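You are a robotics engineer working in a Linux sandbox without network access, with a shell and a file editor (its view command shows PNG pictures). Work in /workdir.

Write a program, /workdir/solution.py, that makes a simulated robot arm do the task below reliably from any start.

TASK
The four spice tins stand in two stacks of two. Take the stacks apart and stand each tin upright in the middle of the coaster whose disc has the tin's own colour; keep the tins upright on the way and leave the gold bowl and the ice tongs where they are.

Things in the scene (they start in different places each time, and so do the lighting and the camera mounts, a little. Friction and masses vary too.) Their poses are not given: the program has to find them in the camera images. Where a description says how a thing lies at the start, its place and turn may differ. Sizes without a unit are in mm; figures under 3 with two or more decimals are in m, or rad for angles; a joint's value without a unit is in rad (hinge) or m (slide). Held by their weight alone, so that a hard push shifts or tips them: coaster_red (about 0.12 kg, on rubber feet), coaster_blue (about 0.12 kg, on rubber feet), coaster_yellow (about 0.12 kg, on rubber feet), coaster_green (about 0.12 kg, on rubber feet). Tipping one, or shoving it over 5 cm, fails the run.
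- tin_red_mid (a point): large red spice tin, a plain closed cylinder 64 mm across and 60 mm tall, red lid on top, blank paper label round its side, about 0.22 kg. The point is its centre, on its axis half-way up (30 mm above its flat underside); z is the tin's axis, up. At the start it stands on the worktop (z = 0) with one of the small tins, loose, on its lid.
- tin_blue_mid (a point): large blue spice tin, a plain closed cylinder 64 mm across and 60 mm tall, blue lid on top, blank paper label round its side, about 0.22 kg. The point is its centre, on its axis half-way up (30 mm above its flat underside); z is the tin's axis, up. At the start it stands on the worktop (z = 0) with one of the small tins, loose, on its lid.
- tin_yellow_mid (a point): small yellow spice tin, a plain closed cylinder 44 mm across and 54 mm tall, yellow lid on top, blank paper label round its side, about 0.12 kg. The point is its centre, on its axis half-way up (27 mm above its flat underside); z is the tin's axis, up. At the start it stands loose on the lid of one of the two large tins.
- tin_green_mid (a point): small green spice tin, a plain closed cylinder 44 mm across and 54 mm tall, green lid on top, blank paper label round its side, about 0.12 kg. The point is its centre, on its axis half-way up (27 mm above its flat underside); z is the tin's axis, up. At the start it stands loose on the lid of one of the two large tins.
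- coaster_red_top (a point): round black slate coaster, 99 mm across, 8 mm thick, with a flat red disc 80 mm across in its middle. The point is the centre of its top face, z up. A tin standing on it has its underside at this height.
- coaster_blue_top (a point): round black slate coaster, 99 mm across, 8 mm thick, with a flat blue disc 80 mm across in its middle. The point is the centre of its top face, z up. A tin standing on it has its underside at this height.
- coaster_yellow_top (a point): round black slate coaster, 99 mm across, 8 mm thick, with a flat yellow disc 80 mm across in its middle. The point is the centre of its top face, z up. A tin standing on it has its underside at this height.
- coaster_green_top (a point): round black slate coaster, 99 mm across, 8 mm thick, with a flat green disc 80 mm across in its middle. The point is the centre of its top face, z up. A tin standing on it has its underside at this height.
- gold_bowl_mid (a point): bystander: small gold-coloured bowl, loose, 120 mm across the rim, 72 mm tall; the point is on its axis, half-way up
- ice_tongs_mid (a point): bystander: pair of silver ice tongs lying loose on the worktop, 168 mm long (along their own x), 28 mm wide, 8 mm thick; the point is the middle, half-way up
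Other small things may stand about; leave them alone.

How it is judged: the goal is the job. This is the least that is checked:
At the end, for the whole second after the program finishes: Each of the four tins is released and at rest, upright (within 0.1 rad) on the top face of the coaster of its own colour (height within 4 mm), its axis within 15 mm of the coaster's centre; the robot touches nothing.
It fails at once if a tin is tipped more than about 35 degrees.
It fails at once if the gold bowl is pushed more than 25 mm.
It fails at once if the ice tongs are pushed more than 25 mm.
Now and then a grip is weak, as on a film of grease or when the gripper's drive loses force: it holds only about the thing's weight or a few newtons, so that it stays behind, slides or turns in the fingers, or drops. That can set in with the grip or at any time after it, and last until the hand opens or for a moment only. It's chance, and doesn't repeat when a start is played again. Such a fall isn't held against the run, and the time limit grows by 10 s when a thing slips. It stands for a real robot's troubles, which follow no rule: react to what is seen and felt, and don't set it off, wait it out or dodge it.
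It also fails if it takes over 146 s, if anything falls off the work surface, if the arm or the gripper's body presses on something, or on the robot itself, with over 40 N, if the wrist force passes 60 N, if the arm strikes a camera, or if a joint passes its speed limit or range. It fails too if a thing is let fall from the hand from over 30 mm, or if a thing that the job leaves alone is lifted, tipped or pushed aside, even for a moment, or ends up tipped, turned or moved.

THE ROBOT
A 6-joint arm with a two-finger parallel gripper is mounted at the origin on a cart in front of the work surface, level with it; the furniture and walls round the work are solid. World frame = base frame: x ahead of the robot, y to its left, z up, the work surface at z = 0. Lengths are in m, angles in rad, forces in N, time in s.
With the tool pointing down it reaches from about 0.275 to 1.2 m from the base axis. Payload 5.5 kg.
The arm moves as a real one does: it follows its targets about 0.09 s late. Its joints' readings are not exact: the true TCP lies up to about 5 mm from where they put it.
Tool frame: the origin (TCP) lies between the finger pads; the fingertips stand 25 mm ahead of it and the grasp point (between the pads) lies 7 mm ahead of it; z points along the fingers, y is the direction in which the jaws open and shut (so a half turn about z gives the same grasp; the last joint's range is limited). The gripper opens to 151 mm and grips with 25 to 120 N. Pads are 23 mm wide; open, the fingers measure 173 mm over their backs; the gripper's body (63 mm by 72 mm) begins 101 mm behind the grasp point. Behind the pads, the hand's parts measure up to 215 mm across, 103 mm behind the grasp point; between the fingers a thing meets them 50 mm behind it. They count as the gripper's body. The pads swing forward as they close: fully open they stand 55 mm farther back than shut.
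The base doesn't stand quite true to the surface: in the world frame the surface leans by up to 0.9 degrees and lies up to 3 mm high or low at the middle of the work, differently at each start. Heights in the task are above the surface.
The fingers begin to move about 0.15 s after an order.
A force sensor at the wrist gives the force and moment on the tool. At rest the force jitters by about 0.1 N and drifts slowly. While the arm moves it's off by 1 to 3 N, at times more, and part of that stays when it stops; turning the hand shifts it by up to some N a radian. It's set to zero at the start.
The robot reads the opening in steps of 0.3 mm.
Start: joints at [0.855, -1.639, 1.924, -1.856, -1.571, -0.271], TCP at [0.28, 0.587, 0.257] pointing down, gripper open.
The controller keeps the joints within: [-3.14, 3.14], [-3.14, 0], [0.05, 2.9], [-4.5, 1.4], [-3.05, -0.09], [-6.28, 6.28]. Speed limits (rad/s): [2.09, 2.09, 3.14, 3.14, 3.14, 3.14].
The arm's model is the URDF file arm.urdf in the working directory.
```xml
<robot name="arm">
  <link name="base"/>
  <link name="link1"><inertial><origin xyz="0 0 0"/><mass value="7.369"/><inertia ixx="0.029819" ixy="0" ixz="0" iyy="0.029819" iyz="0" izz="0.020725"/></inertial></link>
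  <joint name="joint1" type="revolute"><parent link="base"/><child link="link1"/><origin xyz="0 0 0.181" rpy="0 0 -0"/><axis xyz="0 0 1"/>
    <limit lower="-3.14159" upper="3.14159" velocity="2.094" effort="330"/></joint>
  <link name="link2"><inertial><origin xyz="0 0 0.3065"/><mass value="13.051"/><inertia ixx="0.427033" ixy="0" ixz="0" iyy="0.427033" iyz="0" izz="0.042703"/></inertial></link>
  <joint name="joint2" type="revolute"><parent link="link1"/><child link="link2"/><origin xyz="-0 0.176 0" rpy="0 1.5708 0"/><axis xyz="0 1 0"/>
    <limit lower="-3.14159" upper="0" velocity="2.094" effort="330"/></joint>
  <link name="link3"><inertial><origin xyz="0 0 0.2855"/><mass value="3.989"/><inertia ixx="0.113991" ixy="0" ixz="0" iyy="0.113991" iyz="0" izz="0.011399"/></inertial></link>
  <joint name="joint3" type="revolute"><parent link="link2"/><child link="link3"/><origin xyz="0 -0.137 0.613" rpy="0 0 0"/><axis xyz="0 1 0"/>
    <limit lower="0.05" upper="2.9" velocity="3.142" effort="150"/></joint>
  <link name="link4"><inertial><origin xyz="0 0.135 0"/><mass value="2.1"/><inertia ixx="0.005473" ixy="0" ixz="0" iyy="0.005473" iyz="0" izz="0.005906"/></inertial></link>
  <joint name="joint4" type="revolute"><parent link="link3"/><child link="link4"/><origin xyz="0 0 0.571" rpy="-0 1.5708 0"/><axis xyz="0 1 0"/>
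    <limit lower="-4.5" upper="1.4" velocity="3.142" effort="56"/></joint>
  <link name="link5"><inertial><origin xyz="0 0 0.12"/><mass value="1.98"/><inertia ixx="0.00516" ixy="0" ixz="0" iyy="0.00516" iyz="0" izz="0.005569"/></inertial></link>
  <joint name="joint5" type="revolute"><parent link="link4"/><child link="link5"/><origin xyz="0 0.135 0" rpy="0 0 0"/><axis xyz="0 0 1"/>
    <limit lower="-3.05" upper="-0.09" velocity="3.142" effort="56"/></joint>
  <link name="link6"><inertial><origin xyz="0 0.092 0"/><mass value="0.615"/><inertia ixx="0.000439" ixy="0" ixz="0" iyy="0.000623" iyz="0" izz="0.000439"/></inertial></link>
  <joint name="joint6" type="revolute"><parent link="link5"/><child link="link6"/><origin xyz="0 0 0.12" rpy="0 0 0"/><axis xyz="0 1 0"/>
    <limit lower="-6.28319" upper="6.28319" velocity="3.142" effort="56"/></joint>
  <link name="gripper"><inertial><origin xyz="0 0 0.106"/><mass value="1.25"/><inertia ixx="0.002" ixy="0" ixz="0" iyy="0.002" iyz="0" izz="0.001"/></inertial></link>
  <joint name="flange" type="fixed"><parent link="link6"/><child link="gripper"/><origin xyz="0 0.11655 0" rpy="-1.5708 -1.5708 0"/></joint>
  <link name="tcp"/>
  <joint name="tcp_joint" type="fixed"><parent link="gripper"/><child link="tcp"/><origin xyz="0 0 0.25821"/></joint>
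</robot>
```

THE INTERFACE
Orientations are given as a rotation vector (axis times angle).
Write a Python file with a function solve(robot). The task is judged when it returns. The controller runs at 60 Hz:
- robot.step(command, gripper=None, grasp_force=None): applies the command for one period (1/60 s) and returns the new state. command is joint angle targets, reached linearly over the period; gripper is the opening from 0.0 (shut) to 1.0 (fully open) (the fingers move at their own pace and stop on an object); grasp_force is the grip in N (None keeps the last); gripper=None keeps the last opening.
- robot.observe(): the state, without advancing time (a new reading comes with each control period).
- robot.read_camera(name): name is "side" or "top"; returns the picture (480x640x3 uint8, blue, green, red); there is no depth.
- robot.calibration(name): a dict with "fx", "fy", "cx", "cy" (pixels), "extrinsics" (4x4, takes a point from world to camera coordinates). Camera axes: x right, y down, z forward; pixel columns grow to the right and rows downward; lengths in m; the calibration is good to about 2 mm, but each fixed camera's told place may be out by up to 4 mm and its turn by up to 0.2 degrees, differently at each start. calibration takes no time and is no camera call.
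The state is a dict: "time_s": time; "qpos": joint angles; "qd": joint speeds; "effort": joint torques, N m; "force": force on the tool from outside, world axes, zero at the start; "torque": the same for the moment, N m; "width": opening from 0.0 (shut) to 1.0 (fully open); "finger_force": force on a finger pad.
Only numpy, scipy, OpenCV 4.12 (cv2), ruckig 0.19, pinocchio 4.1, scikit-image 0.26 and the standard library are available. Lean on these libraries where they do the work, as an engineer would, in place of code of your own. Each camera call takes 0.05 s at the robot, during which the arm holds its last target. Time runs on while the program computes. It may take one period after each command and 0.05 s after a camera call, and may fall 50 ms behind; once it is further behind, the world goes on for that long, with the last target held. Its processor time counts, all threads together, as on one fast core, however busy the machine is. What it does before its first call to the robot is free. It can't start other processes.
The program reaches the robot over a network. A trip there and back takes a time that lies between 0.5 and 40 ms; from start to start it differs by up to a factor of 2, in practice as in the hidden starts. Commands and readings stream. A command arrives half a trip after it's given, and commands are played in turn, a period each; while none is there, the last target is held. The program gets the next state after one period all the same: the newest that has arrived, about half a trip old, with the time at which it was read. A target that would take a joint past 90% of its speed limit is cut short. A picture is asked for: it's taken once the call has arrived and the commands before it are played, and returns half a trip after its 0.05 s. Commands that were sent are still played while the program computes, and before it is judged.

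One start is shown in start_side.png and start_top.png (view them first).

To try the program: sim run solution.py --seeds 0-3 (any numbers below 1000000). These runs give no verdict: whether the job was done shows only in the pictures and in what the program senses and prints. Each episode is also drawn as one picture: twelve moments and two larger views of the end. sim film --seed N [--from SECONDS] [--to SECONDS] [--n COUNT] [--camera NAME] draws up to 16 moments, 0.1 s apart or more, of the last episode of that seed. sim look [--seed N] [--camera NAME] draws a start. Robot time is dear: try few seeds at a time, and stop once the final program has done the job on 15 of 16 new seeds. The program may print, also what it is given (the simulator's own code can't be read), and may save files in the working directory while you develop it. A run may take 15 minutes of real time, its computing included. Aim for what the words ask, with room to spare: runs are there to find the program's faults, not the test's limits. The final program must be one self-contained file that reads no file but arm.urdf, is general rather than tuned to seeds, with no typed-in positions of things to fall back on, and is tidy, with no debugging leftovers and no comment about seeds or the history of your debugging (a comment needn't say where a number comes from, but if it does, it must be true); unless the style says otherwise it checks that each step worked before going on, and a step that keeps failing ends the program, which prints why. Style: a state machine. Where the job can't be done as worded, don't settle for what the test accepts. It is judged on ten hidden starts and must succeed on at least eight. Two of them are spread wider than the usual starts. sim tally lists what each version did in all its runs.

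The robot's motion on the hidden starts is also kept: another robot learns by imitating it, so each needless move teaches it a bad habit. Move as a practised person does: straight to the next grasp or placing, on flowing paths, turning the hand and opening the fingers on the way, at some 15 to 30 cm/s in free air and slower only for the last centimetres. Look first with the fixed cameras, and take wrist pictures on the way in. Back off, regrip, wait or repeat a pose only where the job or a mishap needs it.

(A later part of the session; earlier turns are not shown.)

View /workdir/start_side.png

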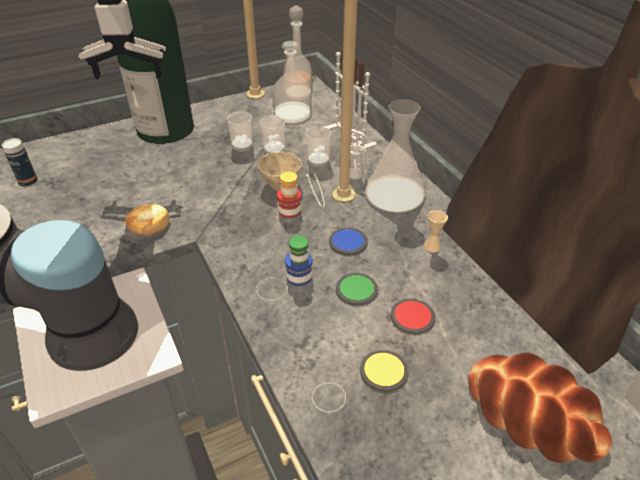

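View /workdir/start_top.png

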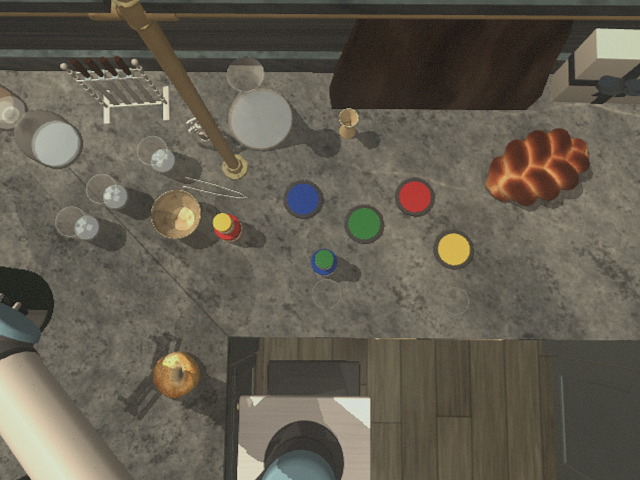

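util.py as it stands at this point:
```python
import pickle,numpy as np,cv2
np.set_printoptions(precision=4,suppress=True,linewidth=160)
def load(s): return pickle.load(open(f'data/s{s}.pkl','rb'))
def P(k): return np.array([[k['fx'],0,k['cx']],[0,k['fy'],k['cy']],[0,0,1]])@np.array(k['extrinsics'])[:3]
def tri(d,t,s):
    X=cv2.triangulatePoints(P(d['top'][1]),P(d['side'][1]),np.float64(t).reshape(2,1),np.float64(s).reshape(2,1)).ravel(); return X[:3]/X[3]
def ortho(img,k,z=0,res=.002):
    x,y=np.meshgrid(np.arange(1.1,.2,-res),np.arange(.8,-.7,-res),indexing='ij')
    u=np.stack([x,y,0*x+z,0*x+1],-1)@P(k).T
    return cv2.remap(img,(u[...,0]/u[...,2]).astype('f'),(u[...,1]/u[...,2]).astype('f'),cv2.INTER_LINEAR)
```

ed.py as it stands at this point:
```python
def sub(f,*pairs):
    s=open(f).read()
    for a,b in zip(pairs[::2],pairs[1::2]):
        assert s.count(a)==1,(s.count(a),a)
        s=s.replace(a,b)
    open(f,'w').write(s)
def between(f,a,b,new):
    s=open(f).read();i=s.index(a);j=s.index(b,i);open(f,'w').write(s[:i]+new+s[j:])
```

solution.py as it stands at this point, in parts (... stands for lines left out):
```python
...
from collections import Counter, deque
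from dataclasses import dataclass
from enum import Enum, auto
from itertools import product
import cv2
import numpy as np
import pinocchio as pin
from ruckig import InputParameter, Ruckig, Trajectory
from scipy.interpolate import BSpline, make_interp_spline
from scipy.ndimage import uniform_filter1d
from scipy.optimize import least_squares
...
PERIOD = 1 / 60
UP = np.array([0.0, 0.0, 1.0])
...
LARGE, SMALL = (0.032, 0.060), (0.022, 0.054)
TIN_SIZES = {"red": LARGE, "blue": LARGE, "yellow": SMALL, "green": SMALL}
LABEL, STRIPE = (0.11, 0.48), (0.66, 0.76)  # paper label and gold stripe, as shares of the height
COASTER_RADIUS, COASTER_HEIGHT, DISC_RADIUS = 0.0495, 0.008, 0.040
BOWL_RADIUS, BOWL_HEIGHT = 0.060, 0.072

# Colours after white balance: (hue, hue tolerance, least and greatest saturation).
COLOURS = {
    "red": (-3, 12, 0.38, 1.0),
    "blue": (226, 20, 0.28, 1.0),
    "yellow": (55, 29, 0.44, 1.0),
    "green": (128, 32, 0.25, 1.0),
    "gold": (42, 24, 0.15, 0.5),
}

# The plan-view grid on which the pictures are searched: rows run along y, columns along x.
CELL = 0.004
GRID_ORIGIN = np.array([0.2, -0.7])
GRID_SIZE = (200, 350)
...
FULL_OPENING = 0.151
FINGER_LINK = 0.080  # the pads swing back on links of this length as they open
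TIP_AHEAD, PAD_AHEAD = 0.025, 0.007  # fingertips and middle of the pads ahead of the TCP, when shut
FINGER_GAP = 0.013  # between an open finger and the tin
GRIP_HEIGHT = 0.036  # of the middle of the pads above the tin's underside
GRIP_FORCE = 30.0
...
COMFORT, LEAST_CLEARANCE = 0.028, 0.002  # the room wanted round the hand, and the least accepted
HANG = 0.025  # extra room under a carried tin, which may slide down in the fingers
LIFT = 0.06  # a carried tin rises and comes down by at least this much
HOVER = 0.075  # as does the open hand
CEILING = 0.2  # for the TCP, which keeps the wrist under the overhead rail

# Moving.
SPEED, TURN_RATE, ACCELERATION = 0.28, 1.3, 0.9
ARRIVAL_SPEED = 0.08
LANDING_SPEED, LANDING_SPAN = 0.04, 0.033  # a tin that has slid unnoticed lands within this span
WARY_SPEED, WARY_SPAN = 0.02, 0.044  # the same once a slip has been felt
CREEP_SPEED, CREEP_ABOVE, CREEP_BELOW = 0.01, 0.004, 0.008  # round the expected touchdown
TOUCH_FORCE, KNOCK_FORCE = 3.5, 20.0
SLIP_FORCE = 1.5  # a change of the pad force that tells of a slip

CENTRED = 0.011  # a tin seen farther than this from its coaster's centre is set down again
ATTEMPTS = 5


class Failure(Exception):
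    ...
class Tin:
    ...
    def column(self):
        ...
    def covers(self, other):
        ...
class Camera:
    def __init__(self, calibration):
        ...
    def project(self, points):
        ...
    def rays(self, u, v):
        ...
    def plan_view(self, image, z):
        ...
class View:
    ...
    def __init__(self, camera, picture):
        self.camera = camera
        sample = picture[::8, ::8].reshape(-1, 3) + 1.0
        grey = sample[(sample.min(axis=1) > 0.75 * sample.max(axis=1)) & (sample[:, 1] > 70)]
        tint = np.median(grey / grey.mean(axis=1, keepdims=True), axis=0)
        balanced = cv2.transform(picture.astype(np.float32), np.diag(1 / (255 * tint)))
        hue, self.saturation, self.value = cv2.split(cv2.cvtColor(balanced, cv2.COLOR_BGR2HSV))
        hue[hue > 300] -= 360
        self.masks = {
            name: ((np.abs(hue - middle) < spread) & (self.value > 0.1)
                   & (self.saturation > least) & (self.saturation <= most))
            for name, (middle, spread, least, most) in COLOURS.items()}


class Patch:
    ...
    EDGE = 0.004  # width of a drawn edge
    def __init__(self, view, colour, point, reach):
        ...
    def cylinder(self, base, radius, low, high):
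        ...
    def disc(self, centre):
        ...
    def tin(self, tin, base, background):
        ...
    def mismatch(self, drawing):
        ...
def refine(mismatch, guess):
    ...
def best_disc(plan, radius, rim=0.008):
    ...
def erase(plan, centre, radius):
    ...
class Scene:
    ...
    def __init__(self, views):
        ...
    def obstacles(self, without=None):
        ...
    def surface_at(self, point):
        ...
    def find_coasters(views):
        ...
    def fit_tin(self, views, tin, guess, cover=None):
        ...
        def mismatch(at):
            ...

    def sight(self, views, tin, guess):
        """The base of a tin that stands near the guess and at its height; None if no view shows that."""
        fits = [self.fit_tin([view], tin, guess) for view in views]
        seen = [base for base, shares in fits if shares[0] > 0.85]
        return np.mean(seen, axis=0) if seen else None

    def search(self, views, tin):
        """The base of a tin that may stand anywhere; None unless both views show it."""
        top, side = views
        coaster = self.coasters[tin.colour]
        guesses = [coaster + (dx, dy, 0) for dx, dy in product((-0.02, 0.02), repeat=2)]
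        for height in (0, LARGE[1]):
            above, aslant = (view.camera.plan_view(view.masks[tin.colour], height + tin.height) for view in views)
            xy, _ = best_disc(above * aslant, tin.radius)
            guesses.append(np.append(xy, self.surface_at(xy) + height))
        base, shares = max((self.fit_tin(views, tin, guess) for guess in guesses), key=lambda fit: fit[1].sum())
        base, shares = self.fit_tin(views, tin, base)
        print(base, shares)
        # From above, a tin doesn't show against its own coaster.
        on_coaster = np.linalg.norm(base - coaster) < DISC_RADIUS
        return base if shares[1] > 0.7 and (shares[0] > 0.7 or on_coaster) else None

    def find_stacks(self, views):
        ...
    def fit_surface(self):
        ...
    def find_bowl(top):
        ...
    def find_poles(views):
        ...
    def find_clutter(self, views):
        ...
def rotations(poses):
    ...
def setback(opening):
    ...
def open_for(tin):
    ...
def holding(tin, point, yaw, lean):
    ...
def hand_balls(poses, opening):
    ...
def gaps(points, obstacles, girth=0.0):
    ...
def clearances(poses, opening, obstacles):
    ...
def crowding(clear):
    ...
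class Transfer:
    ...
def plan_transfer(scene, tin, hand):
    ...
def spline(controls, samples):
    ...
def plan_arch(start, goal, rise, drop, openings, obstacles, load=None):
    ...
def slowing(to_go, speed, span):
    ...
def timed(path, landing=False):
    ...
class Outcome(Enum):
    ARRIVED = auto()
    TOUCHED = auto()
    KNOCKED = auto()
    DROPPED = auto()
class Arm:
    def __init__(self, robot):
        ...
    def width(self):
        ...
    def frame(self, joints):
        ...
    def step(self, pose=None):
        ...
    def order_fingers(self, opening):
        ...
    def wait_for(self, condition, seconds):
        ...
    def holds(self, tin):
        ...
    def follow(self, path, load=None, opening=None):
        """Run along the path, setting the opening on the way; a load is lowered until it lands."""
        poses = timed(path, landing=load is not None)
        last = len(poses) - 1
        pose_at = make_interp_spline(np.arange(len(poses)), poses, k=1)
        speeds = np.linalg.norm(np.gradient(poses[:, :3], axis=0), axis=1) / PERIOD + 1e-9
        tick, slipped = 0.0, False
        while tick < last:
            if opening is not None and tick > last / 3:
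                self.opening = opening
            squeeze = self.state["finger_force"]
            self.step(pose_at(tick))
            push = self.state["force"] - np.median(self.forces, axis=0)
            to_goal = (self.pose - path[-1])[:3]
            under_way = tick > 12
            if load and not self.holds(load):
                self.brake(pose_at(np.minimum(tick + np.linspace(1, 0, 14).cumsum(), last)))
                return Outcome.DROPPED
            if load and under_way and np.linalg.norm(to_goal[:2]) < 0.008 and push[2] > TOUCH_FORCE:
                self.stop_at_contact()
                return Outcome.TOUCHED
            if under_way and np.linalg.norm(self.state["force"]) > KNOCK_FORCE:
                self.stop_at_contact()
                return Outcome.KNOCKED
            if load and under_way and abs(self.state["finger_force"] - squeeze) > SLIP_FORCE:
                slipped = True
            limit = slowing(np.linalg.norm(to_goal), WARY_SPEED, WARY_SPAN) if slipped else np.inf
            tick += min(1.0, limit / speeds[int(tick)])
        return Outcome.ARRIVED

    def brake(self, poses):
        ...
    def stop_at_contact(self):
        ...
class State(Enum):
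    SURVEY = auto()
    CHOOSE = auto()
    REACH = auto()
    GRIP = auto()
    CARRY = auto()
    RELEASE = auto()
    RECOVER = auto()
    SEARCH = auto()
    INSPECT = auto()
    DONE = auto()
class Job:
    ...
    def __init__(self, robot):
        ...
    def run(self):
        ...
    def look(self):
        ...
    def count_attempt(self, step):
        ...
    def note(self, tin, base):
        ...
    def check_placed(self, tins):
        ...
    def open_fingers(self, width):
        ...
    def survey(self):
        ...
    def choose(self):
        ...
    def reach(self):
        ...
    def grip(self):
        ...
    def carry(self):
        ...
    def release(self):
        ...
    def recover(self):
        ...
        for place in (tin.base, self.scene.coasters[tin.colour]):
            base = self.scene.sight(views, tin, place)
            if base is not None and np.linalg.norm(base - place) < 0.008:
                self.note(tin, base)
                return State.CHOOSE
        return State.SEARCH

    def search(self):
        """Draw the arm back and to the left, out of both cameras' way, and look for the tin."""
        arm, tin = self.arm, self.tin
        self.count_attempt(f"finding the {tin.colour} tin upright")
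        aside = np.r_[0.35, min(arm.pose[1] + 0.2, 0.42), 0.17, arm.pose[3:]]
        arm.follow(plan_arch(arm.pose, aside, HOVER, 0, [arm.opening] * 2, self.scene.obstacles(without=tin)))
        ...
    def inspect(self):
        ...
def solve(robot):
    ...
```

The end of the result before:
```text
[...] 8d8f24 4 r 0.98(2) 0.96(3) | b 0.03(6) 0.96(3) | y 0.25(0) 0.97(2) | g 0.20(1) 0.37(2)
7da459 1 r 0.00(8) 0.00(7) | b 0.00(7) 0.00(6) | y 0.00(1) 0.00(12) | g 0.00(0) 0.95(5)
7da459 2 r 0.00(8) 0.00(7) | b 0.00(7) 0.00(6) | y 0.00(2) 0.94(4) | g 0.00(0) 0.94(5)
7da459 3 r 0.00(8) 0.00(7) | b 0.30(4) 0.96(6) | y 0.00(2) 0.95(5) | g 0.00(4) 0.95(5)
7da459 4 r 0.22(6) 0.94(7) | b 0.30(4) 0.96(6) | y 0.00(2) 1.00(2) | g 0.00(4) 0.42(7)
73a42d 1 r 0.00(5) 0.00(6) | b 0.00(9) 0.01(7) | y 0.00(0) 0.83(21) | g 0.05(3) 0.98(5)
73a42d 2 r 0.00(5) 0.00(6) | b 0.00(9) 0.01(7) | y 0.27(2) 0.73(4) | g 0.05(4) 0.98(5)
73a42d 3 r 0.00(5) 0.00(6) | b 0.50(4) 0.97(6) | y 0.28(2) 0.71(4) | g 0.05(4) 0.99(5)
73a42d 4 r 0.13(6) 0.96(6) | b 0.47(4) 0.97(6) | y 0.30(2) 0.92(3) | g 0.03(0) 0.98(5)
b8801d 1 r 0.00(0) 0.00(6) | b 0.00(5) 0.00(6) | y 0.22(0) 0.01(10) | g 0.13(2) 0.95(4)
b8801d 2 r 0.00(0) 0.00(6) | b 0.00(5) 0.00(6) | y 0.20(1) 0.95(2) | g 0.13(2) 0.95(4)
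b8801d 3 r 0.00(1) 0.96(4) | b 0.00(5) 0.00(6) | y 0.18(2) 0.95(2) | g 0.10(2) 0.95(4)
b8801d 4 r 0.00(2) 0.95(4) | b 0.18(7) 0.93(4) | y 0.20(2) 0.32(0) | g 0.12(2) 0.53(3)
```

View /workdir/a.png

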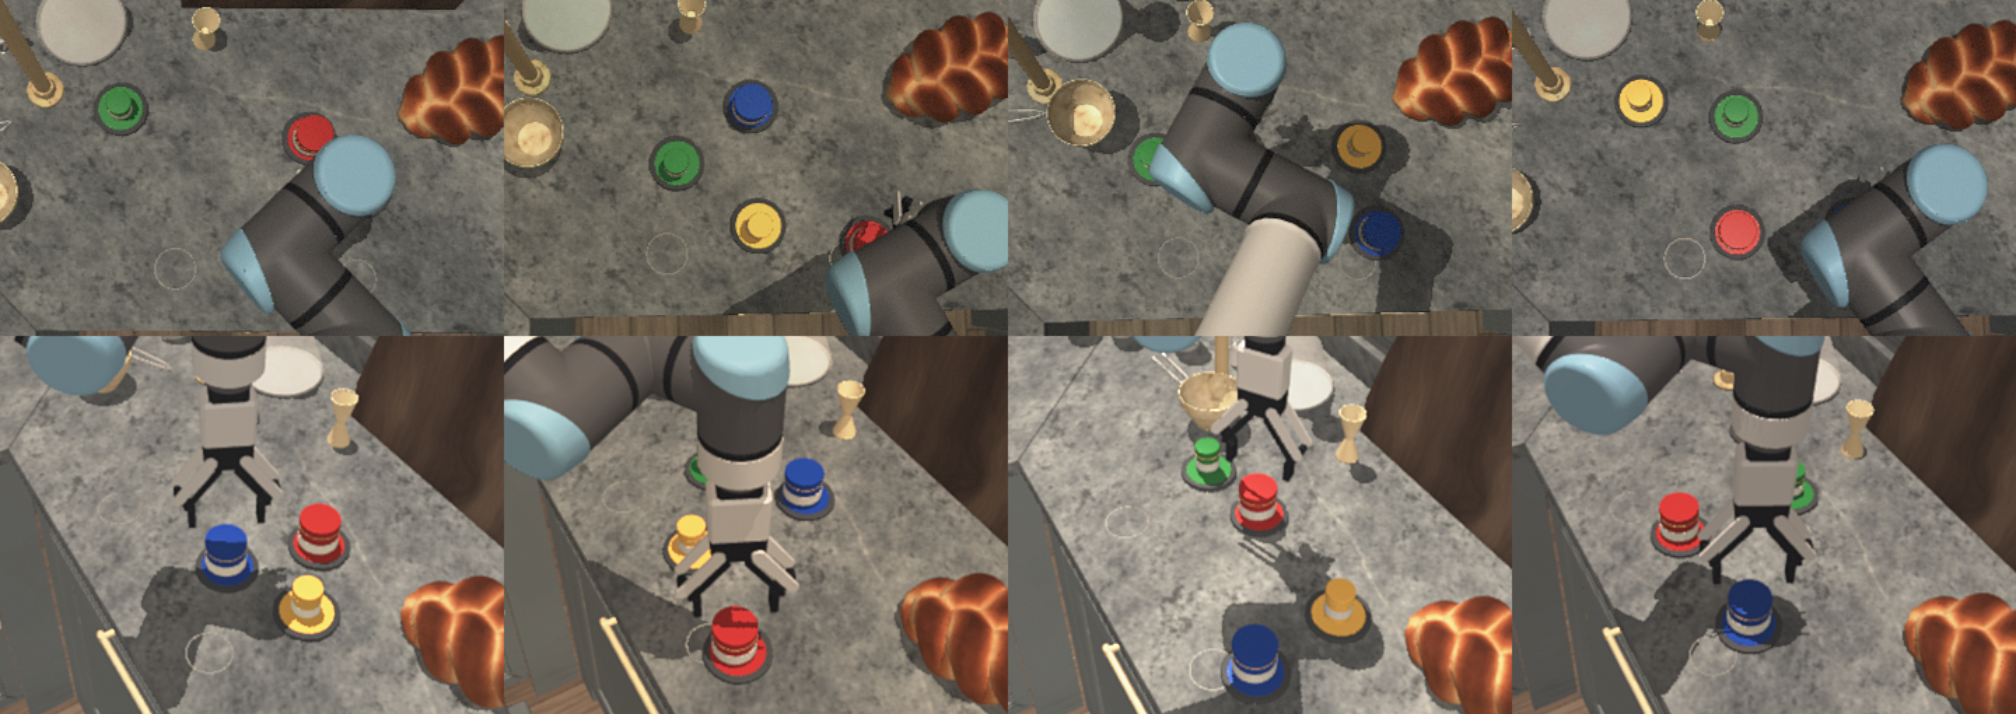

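```bash
cd /workdir; cat > ty.py <<'E'
from util import *
from solution import *
L=pickle.load(open('data/log_73a42d.pkl','rb'));C={c:Camera(k) for c,k in L['cal'].items()}
V=[View(C[n],im) for n,im in L['im']];sc=Scene(V[:2]);R=[]
for i in (1,3,5,9):
    u,w=V[i].camera.project(sc.coasters['yellow']).astype(int);sl=np.s_[w-40:w+25,u-30:u+30];im=L['im'][i][1]
    m=np.zeros_like(im)
    for k,col in list(zip(COLOURS,[(0,0,255),(255,0,0),(0,255,255),(0,255,0),(60,90,120)]))[::-1]:m[V[i].masks[k]]=col
    R.append(np.vstack([im[sl],m[sl]]));print(im[w,u],V[i].saturation[w,u],V[i].value[w,u],im[w-20,u],V[i].saturation[w-20,u])
cv2.imwrite('a.png',cv2.resize(np.hstack(R),None,fx=5,fy=5,interpolation=0))
o=[]
for s in range(60):
    d=load(s);V=[View(Camera(d[c][1]),d[c][0]) for c in ('top','side')];sc=Scene(V);r=[]
    for v in V:
        for p in (sc.coasters['yellow'],sc.tins[2].base+UP*.054,sc.coasters['green'],sc.coasters['blue'],sc.coasters['red']):
            u,w=np.rint(v.camera.project(p)).astype(int);r.append(v.saturation[w-1:w+2,u-1:u+2].mean())
        p=Patch(v,'yellow',np.r_[sc.bystanders[0][:2],.072],.025);r.append(p.seen.mean())
    o.append(r)
print(np.percentile(o,[0,10,50,90,100],axis=0).round(2))
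E
python3 ty.py
```

View /workdir/a.png

```text
[127 242 247] 0.44219095 0.94111115 [146 155 161] 0.0035147688
[128 243 247] 0.44051653 0.94528705 [148 158 164] 0.007838426
[126 156 184] 0.24711551 0.6915033 [128 243 247] 0.44060883
[130 161 190] 0.24688482 0.71365935 [ 65 141 195] 0.63309765
[[0.45 0.48 0.38 0.56 0.55 0.   0.44 0.45 0.43 0.46 0.61 0.  ]
 [0.49 0.5  0.42 0.6  0.61 0.   0.47 0.47 0.48 0.65 0.66 0.  ]
 [0.53 0.53 0.47 0.66 0.67 0.   0.51 0.52 0.55 0.74 0.7  0.  ]
 [0.59 0.59 0.52 0.72 0.71 0.   0.56 0.56 0.56 0.76 0.72 0.  ]
 [0.62 0.62 0.54 0.75 0.72 0.   0.62 0.58 0.57 0.77 0.74 0.01]]
```

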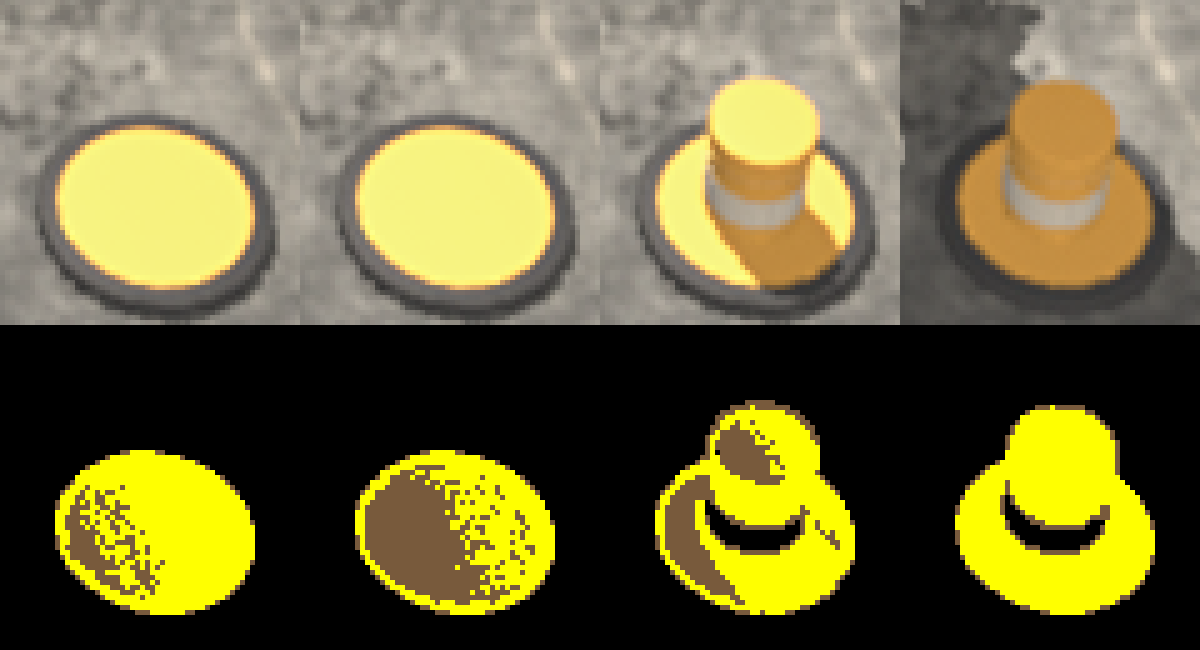

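```bash
cd /workdir; python3 - <<'E'
from ed import *
f='solution.py'
sub(f,"(55, 29, 0.44","(55, 29, 0.42","""in COLOURS.items()}
""","""in COLOURS.items()}
        # In strong light yellow bleaches to a pale lemon.
        self.masks["yellow"] |= (np.abs(hue - 70) < 20) & (self.value > 0.75) & (self.saturation > 0.32)
""",
"TOUCH_FORCE, KNOCK_FORCE = 3.5, 20.0","TOUCH_FORCE, EARLY_TOUCH_FORCE, KNOCK_FORCE = 2.2, 6.0, 20.0",
"""            if load and under_way and np.linalg.norm(to_goal[:2]) < 0.008 and push[2] > TOUCH_FORCE:""",
"""            touch = TOUCH_FORCE if to_goal[2] < CREEP_ABOVE else EARLY_TOUCH_FORCE
            if load and under_way and np.linalg.norm(to_goal[:2]) < 0.008 and push[2] > touch:""")
between(f,"        fits = [self.fit_tin([view]","    def search",'''        for view in reversed(views):
            base, (share,) = self.fit_tin([view], tin, guess)
            if share > 0.85:
                return base
        return None

''')
E
cat > tstress.py <<'E'
from util import *
from solution import *
rng=np.random.default_rng(0);bad=0;E=[]
def pts(sc): return np.array([*sc.coasters.values(),*(t.base for t in sc.tins),sc.bystanders[0][:3],sc.bystanders[1][:3]])
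for s in range(60):
    d=load(s);ref=pts(Scene([View(Camera(d[c][1]),d[c][0]) for c in ('top','side')]))
    for k in range(4):
        g=rng.uniform(.65,1.35);tint=rng.uniform(.92,1.08,3);ga=rng.uniform(.85,1.15)
        try:
            sc=Scene([View(Camera(d[c][1]),np.clip(255*(d[c][0]/255)**ga*g*tint+rng.normal(0,2,(480,640,3)),0,255).astype('uint8')) for c in ('top','side')])
            e=np.linalg.norm(pts(sc)-ref,axis=1)*1e3;E.append(e);n=sum(b[3]==1 for b in sc.bystanders)
            ph=[np.round(b,2) for b in sc.bystanders[2:] if .36<b[0]<.68 and -.42<b[1]<.4]
            if e[:8].max()>3 or e.max()>6.5 or n!=1 or ph: print(s,round(g,2),round(ga,2),e.round(0),n,ph);bad+=1
        except Failure as e: print(s,round(g,2),round(ga,2),e);bad+=1
print(bad,np.median(E,0))
E
OPENBLAS_NUM_THREADS=1 python3 tstress.py;cat solution.py devtail.py > dev.py; sim run dev.py --seeds 15,39,45,52,53,20
```

```text
0 1.32 0.92 [  0.   0.   0.   0.   1.   0.   0.   0. 329.   1.] 1 [array([0.54, 0.29, 0.06, 0.2 ]), array([0.52, 0.33, 0.03, 0.11]), array([0.54, 0.34, 0.03, 0.11])]
0 1.34 0.93 [  0.   0.   0.   0.   0.   0.   0.   0. 329.   1.] 1 [array([0.54, 0.29, 0.06, 0.2 ]), array([0.52, 0.33, 0.03, 0.11]), array([0.54, 0.34, 0.03, 0.11])]
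2 1.17 0.86 [  0.   0.   0.   0.   0.   0.   0.   0. 493.   0.] 1 [array([0.67, 0.13, 0.05, 0.15]), array([0.64, 0.1 , 0.02, 0.11]), array([0.68, 0.17, 0.02, 0.11])]
5 1.13 0.88 [  0.   0.   0.   0.   0.   0.   0.   0. 341.   1.] 1 [array([0.49, 0.14, 0.04, 0.12]), array([0.48, 0.09, 0.03, 0.11]), array([0.46, 0.14, 0.03, 0.11]), array([0.45, 0.11, 0.02, 0.11])]
5 0.71 0.99 [0. 0. 0. 0. 0. 0. 0. 0. 0. 9.] 1 []
15 0.84 0.86 the yellow coaster is not to be seen
15 0.75 0.86 the yellow coaster is not to be seen
19 1.33 0.92 [  0.   0.   0.   0.   0.   0.   0.   0. 453.   0.] 1 [array([0.64, 0.19, 0.06, 0.19])]
19 1.03 0.9 [  0.   0.   0.   0.   0.   0.   0.   0. 453.   1.] 1 [array([0.64, 0.19, 0.05, 0.19])]
20 1.23 0.86 [  0.   0.   0.   0.   0.   0.   0.   0.   0. 770.] 0 []
21 0.71 1.01 [ 0.  0.  0.  0.  0.  0.  0.  1.  4. 15.] 1 []
21 0.71 1.05 [ 0.  0.  0.  0.  0.  0.  0.  0.  0. 17.] 1 []
22 0.65 1.07 [  0.   0.   0.   0.   0.   0.   0.   0.   0. 770.] 0 []
24 1.01 1.12 [  0.   0.   0.   0.   0.   0.   1.   0.   0. 772.] 0 []
24 0.8 1.14 [  0.   0.   0.   0.   0.   0.   0.   0.   4. 772.] 0 []
24 1.35 0.86 [  0.   0.   0.   0.   0.   0.   1.   0. 481.   1.] 1 [array([0.67, 0.17, 0.04, 0.11]), array([0.65, 0.12, 0.03, 0.11]), array([0.63, 0.14, 0.02, 0.11])]
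27 0.75 1.12 [ 0.  0.  0.  0.  0.  0.  1.  0.  0. 18.] 1 []
28 0.7 1.12 [  0.   0.   0.   0.   0.   0.   0.   0.   0. 772.] 0 []
30 0.74 1.11 [ 0.  0.  0.  0.  0.  0.  0.  0.  0. 13.] 1 []
31 1.18 0.86 [  0.   0.   0.   0.   0.   0.   0.   1. 447.   2.] 1 [array([0.64, 0.2 , 0.05, 0.16]), array([0.62, 0.16, 0.03, 0.11]), array([0.68, 0.18, 0.02, 0.11]), array([0.68, 0.21, 0.02, 0.11])]
35 0.85 1.14 [0. 0. 0. 0. 0. 0. 0. 0. 0. 4.] 1 [array([ 0.48, -0.24,  0.02,  0.11])]
36 0.72 1.14 [  0.   0.   0.   0.   0.   0.   0.   0.   0. 771.] 0 []
37 1.25 0.89 [  0.   0.   0.   0.   0.   0.   1.   0. 457.   1.] 1 [array([0.65, 0.18, 0.04, 0.12]), array([0.64, 0.15, 0.03, 0.11]), array([0.62, 0.13, 0.03, 0.11]), array([0.61, 0.15, 0.02, 0.11]), array([0.68, 0.17, 0.02, 0.11])]
38 1.0 0.92 [  0.   0.   0.   0.   0.   0.   0.   0. 443.   1.] 1 [array([0.64, 0.2 , 0.05, 0.18]), array([0.62, 0.15, 0.03, 0.11])]
38 1.31 0.91 [  0.   0.   0.   0.   0.   0.   0.   0. 444.   1.] 1 [array([0.62, 0.16, 0.04, 0.11]), array([0.66, 0.21, 0.03, 0.11]), array([0.61, 0.19, 0.03, 0.11]), array([0.63, 0.22, 0.02, 0.11]), array([0.65, 0.17, 0.02, 0.11])]
38 1.0 0.92 [  0.   0.   0.   0.   0.   0.   0.   0. 443.   2.] 1 [array([0.64, 0.19, 0.05, 0.18]), array([0.62, 0.15, 0.02, 0.11])]
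40 1.25 0.91 [  0.   0.   0.   0.   0.   0.   0.   0. 382.   0.] 1 [array([0.51, 0.09, 0.05, 0.16]), array([0.5 , 0.04, 0.03, 0.11]), array([0.55, 0.09, 0.02, 0.11])]
41 1.21 0.93 [  0.   0.   0.   0.   0.   0.   0.   0. 441.   0.] 1 [array([0.64, 0.2 , 0.05, 0.19]), array([0.61, 0.16, 0.02, 0.11])]
42 1.22 0.9 [  0.   0.   0.   0.   1.   1.   1.   1. 438.   2.] 1 [array([0.62, 0.21, 0.04, 0.15]), array([0.62, 0.17, 0.04, 0.12]), array([0.67, 0.21, 0.03, 0.11])]
42 1.21 0.99 [  0.   0.   1.   0.   1.   0.   0.   0. 438.   2.] 1 [array([0.64, 0.2 , 0.06, 0.19]), array([0.61, 0.16, 0.02, 0.11])]
42 0.77 0.9 [  0.   0.   0.   0.   1.   0.   1.   0. 437.   0.] 1 [array([0.63, 0.21, 0.04, 0.15]), array([0.62, 0.17, 0.04, 0.12]), array([0.67, 0.21, 0.03, 0.11])]
43 1.13 0.85 [  0.   0.   0.   0.   0.   0.   0.   0. 445.   2.] 1 [array([0.63, 0.18, 0.05, 0.18]), array([0.61, 0.13, 0.02, 0.11]), array([0.68, 0.17, 0.02, 0.11])]
47 0.65 1.06 [  0.   0.   0.   0.   0.   0.   1.   0.   0. 768.] 0 []
48 0.72 1.1 [0. 0. 0. 0. 0. 0. 1. 0. 0. 7.] 1 []
51 0.76 1.13 [ 0.  0.  0.  0.  0.  0.  0.  0.  4. 17.] 1 []
52 1.21 1.14 [0. 0. 0. 0. 0. 0. 0. 0. 0. 0.] 1 [array([ 0.56, -0.2 ,  0.03,  0.11]), array([ 0.58, -0.19,  0.02,  0.11])]
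56 1.35 1.1 [0. 0. 0. 0. 0. 0. 0. 0. 0. 1.] 1 [array([ 0.48, -0.24,  0.02,  0.11])]
56 0.76 1.14 [0. 0. 0. 0. 0. 0. 0. 0. 0. 1.] 1 [array([ 0.56, -0.21,  0.02,  0.11]), array([ 0.48, -0.24,  0.02,  0.11])]
57 0.75 1.12 [ 0.  0.  0.  0.  0.  0.  0.  0.  0. 11.] 1 []
39 [0.1249 0.1327 0.1439 0.1444 0.2161 0.1611 0.2355 0.235  0.     0.7608]
seed 15: stopped at 12.83 s: the force at the wrist passed 60 N (12.83 s, 0.12 s of it while the program computed)
  peaks (forces smoothed over 0.04 s; joint_speed as a share of its limit): {'wrist_N': 61.98, 'joint_speed': 0.31}
  printed:
     grip 3.4 yellow [0.478 0.163 0.105 1.126 0.   ] w 42.6 ff 28 F 8
     carry 6.9 RELEASE [ 0.42  -0.224  0.049  1.126  0.   ] slope -4.4 dz 0.3 F 8 minff 30
    The yellow tin stands 6.0 mm from its coaster's centre.
     grip 10.2 blue [0.482 0.163 0.041 0.707 0.   ] w 62.9 ff 28 F 22
     carry 12.8 RELEASE [ 0.65  -0.124  0.059  0.707  0.   ] slope -3.2 dz 13.1 F 60 minff 29
     log 563d16
seed 39: ran (33.7 s, 0.28 s of it while the program computed)
  peaks (forces smoothed over 0.04 s; joint_speed as a share of its limit): {'wrist_N': 13.01, 'joint_speed': 0.41}
  printed:
     grip 3.6 green [0.471 0.089 0.105 1.126 0.   ] w 42.6 ff 30 F 5
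     carry 8.2 RELEASE [ 0.551 -0.35   0.052  1.126  0.   ] slope -6.1 dz 4.7 F 14 minff 9
    The green tin stands 3.6 mm from its coaster's centre.
     grip 11.7 red [0.471 0.092 0.041 1.126 0.   ] w 62.9 ff 28 F 22
     carry 15.2 RELEASE [ 0.416 -0.334  0.045  1.126  0.   ] slope -6.0 dz 1.4 F 14 minff 29
    The red tin stands 4.3 mm from its coaster's centre.
     grip 19.1 yellow [0.638 0.173 0.106 0.986 0.   ] w 42.6 ff 28 F 7
     carry 22.5 RELEASE [ 0.575 -0.202  0.05   0.986  0.   ] slope -5.3 dz 0.8 F 6 minff 30
    The yellow tin stands 3.9 mm from its coaster's centre.
     grip 25.9 blue [ 0.638  0.173  0.043 -0.131  0.   ] w 62.9 ff 29 F 17
     carry 28.8 RELEASE [ 0.48  -0.043  0.049 -0.131  0.   ] slope -3.1 dz 1.0 F 9 minff 30
    The red tin stands 4.3 mm from its coaster's centre.
    The yellow tin stands 4.0 mm from its coaster's centre.
    The green tin stands 3.6 mm from its coaster's centre.
    [ 0.48  -0.04   0.011] [0.    0.964]
    The blue tin stands 2.4 mm from its coaster's centre.
    The red tin stands 4.3 mm from its coaster's centre.
    The blue tin stands 2.4 mm from its coaster's centre.
    The yellow tin stands 4.0 mm from its coaster's centre.
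    The green tin stands 3.6 mm from its coaster's centre.
    Done: all four tins stand on their coasters.
     log 916431
seed 45: ran (29.53 s, 0.13 s of it while the program computed)
  peaks (forces smoothed over 0.04 s; joint_speed as a share of its limit): {'wrist_N': 14.79, 'joint_speed': 0.35}
  printed:
     grip 3.2 yellow [0.451 0.201 0.102 1.126 0.   ] w 42.6 ff 27 F 8
     carry 6.8 RELEASE [ 0.399 -0.254  0.051  1.126  0.   ] slope -1.3 dz 2.1 F 9 minff 30
    The yellow tin stands 3.3 mm from its coaster's centre.
     grip 9.9 green [0.503 0.055 0.102 1.126 0.   ] w 42.6 ff 28 F 7
     carry 13.2 RELEASE [ 0.607 -0.29   0.05   1.126  0.   ] slope -1.3 dz 1.5 F 5 minff 30
    The green tin stands 2.5 mm from its coaster's centre.
     grip 16.4 blue [0.5   0.057 0.038 0.847 0.   ] w 62.1 ff 29 F 16
     carry 19.9 RELEASE [ 0.478 -0.406  0.047  0.847  0.   ] slope -1.4 dz 2.4 F 13 minff 29
    The blue tin stands 3.5 mm from its coaster's centre.
     grip 24.1 red [0.451 0.203 0.039 0.847 0.   ] w 62.1 ff 29 F 17
     carry 26.9 RELEASE [0.61  0.047 0.047 0.847 0.   ] slope -0.9 dz 1.1 F 15 minff 29
    The red tin stands 5.1 mm from its coaster's centre.
    The blue tin stands 3.5 mm from its coaster's centre.
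    The yellow tin stands 3.3 mm from its coaster's centre.
    The green tin stands 2.6 mm from its coaster's centre.
    Done: all four tins stand on their coasters.
     log 863306
seed 52: ran (29.28 s, 0.16 s of it while the program computed)
  peaks (forces smoothed over 0.04 s; joint_speed as a share of its limit): {'wrist_N': 13.68, 'joint_speed': 0.34}
  printed:
     grip 3.6 green [0.545 0.15  0.103 1.126 0.   ] w 42.4 ff 30 F 5
     carry 8.0 RELEASE [ 0.482 -0.235  0.053  1.126  0.   ] slope -2.7 dz 4.5 F 13 minff 13
    The green tin stands 4.5 mm from its coaster's centre.
     grip 10.8 yellow [0.476 0.01  0.102 1.126 0.   ] w 42.6 ff 29 F 8
     carry 13.5 RELEASE [ 0.647 -0.016  0.05   1.126  0.   ] slope -1.1 dz 0.8 F 8 minff 30
    The yellow tin stands 0.9 mm from its coaster's centre.
     grip 16.1 red [0.477 0.007 0.039 1.126 0.   ] w 62.9 ff 29 F 17
     carry 19.6 RELEASE [ 0.459 -0.419  0.046  1.126  0.   ] slope -3.3 dz 2.8 F 15 minff 29
    The red tin stands 3.6 mm from its coaster's centre.
     grip 23.5 blue [0.546 0.149 0.04  0.288 0.   ] w 62.6 ff 30 F 14
     carry 26.7 RELEASE [ 0.694 -0.146  0.047  0.288  0.   ] slope -3.1 dz 2.5 F 13 minff 29
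    The red tin stands 3.7 mm from its coaster's centre.
    The blue tin stands 3.1 mm from its coaster's centre.
    The yellow tin stands 0.9 mm from its coaster's centre.
    The green tin stands 4.5 mm from its coaster's centre.
    Done: all four tins stand on their coasters.
     log feaf8a
seed 53: ran (32.29 s, 0.12 s of it while the program computed)
  peaks (forces smoothed over 0.04 s; joint_speed as a share of its limit): {'wrist_N': 27.72, 'joint_speed': 0.32}
  printed:
     grip 3.4 yellow [0.455 0.149 0.104 1.126 0.   ] w 42.6 ff 27 F 7
     carry 6.1 RELEASE [ 0.547 -0.061  0.052  1.126  0.   ] slope -2.6 dz 2.9 F 10 minff 30
    The yellow tin stands 3.3 mm from its coaster's centre.
     grip 8.9 blue [0.454 0.148 0.04  1.126 0.   ] w 62.6 ff 29 F 18
    The blue tin has slipped out of the fingers.
     carry 9.6 RECOVER [0.445 0.114 0.105 1.126 0.   ] slope -3.3 dz 60.2 F 16 minff 0
    The blue tin stands 430.2 mm from its coaster's centre.
     grip 12.3 blue [0.454 0.147 0.04  1.126 0.   ] w 62.6 ff 25 F 21
     carry 15.5 RELEASE [ 0.501 -0.28   0.05   1.126  0.   ] slope -3.3 dz 5.2 F 28 minff 30
    The blue tin stands 3.9 mm from its coaster's centre.
     grip 19.0 green [0.658 0.14  0.101 1.126 0.   ] w 42.6 ff 29 F 7
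     carry 22.0 RELEASE [ 0.625 -0.197  0.051  1.126  0.   ] slope -1.6 dz 3.8 F 9 minff 30
    The green tin stands 2.9 mm from its coaster's centre.
     grip 25.1 red [0.66  0.141 0.037 1.545 0.   ] w 62.1 ff 31 F 19
     carry 29.7 RELEASE [ 0.509 -0.496  0.05   1.545  0.   ] slope -1.6 dz 6.6 F 25 minff 30
    The red tin stands 3.2 mm from its coaster's centre.
    The blue tin stands 3.9 mm from its coaster's centre.
    The green tin stands 2.9 mm from its coaster's centre.
    Done: all four tins stand on their coasters.
     log 6d57ef
seed 20: ran (29.74 s, 0.11 s of it while the program computed)
  peaks (forces smoothed over 0.04 s; joint_speed as a share of its limit): {'wrist_N': 13.1, 'joint_speed': 0.36}
  printed:
     grip 3.4 green [0.472 0.168 0.095 1.126 0.   ] w 42.6 ff 28 F 14
     carry 7.2 RELEASE [ 0.463 -0.255  0.048  1.126  0.   ] slope 4.8 dz -0.2 F 9 minff 29
    The green tin stands 2.0 mm from its coaster's centre.
     grip 9.8 yellow [ 0.482 -0.101  0.098  1.126  0.   ] w 42.6 ff 26 F 7
     carry 13.9 RELEASE [ 0.507 -0.391  0.053  1.126  0.   ] slope 3.5 dz 3.2 F 5 minff 16
    The yellow tin stands 0.6 mm from its coaster's centre.
     grip 16.9 red [ 0.482 -0.102  0.035  1.126  0.   ] w 62.3 ff 28 F 20
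     carry 20.3 RELEASE [ 0.372 -0.406  0.046  1.126  0.   ] slope 2.8 dz 0.1 F 14 minff 29
    The red tin stands 2.4 mm from its coaster's centre.
     grip 24.3 blue [0.473 0.171 0.032 1.126 0.   ] w 62.3 ff 28 F 20
     carry 27.1 RELEASE [0.627 0.035 0.043 1.126 0.   ] slope 2.6 dz 1.2 F 16 minff 29
    The red tin stands 2.4 mm from its coaster's centre.
    The blue tin stands 3.2 mm from its coaster's centre.
    The yellow tin stands 0.7 mm from its coaster's centre.
    The green tin stands 2.0 mm from its coaster's centre.
    Done: all four tins stand on their coasters.
     log 25d9ae
seed 15 drawn, picture: /workdir/pics/film_23_15.png
seed 20 drawn, picture: /workdir/pics/film_23_20.png
seed 39 drawn, picture: /workdir/pics/film_23_39.png
seed 45 drawn, picture: /workdir/pics/film_23_45.png
seed 52 drawn, picture: /workdir/pics/film_23_52.png
seed 53 drawn, picture: /workdir/pics/film_23_53.png
6 run
```

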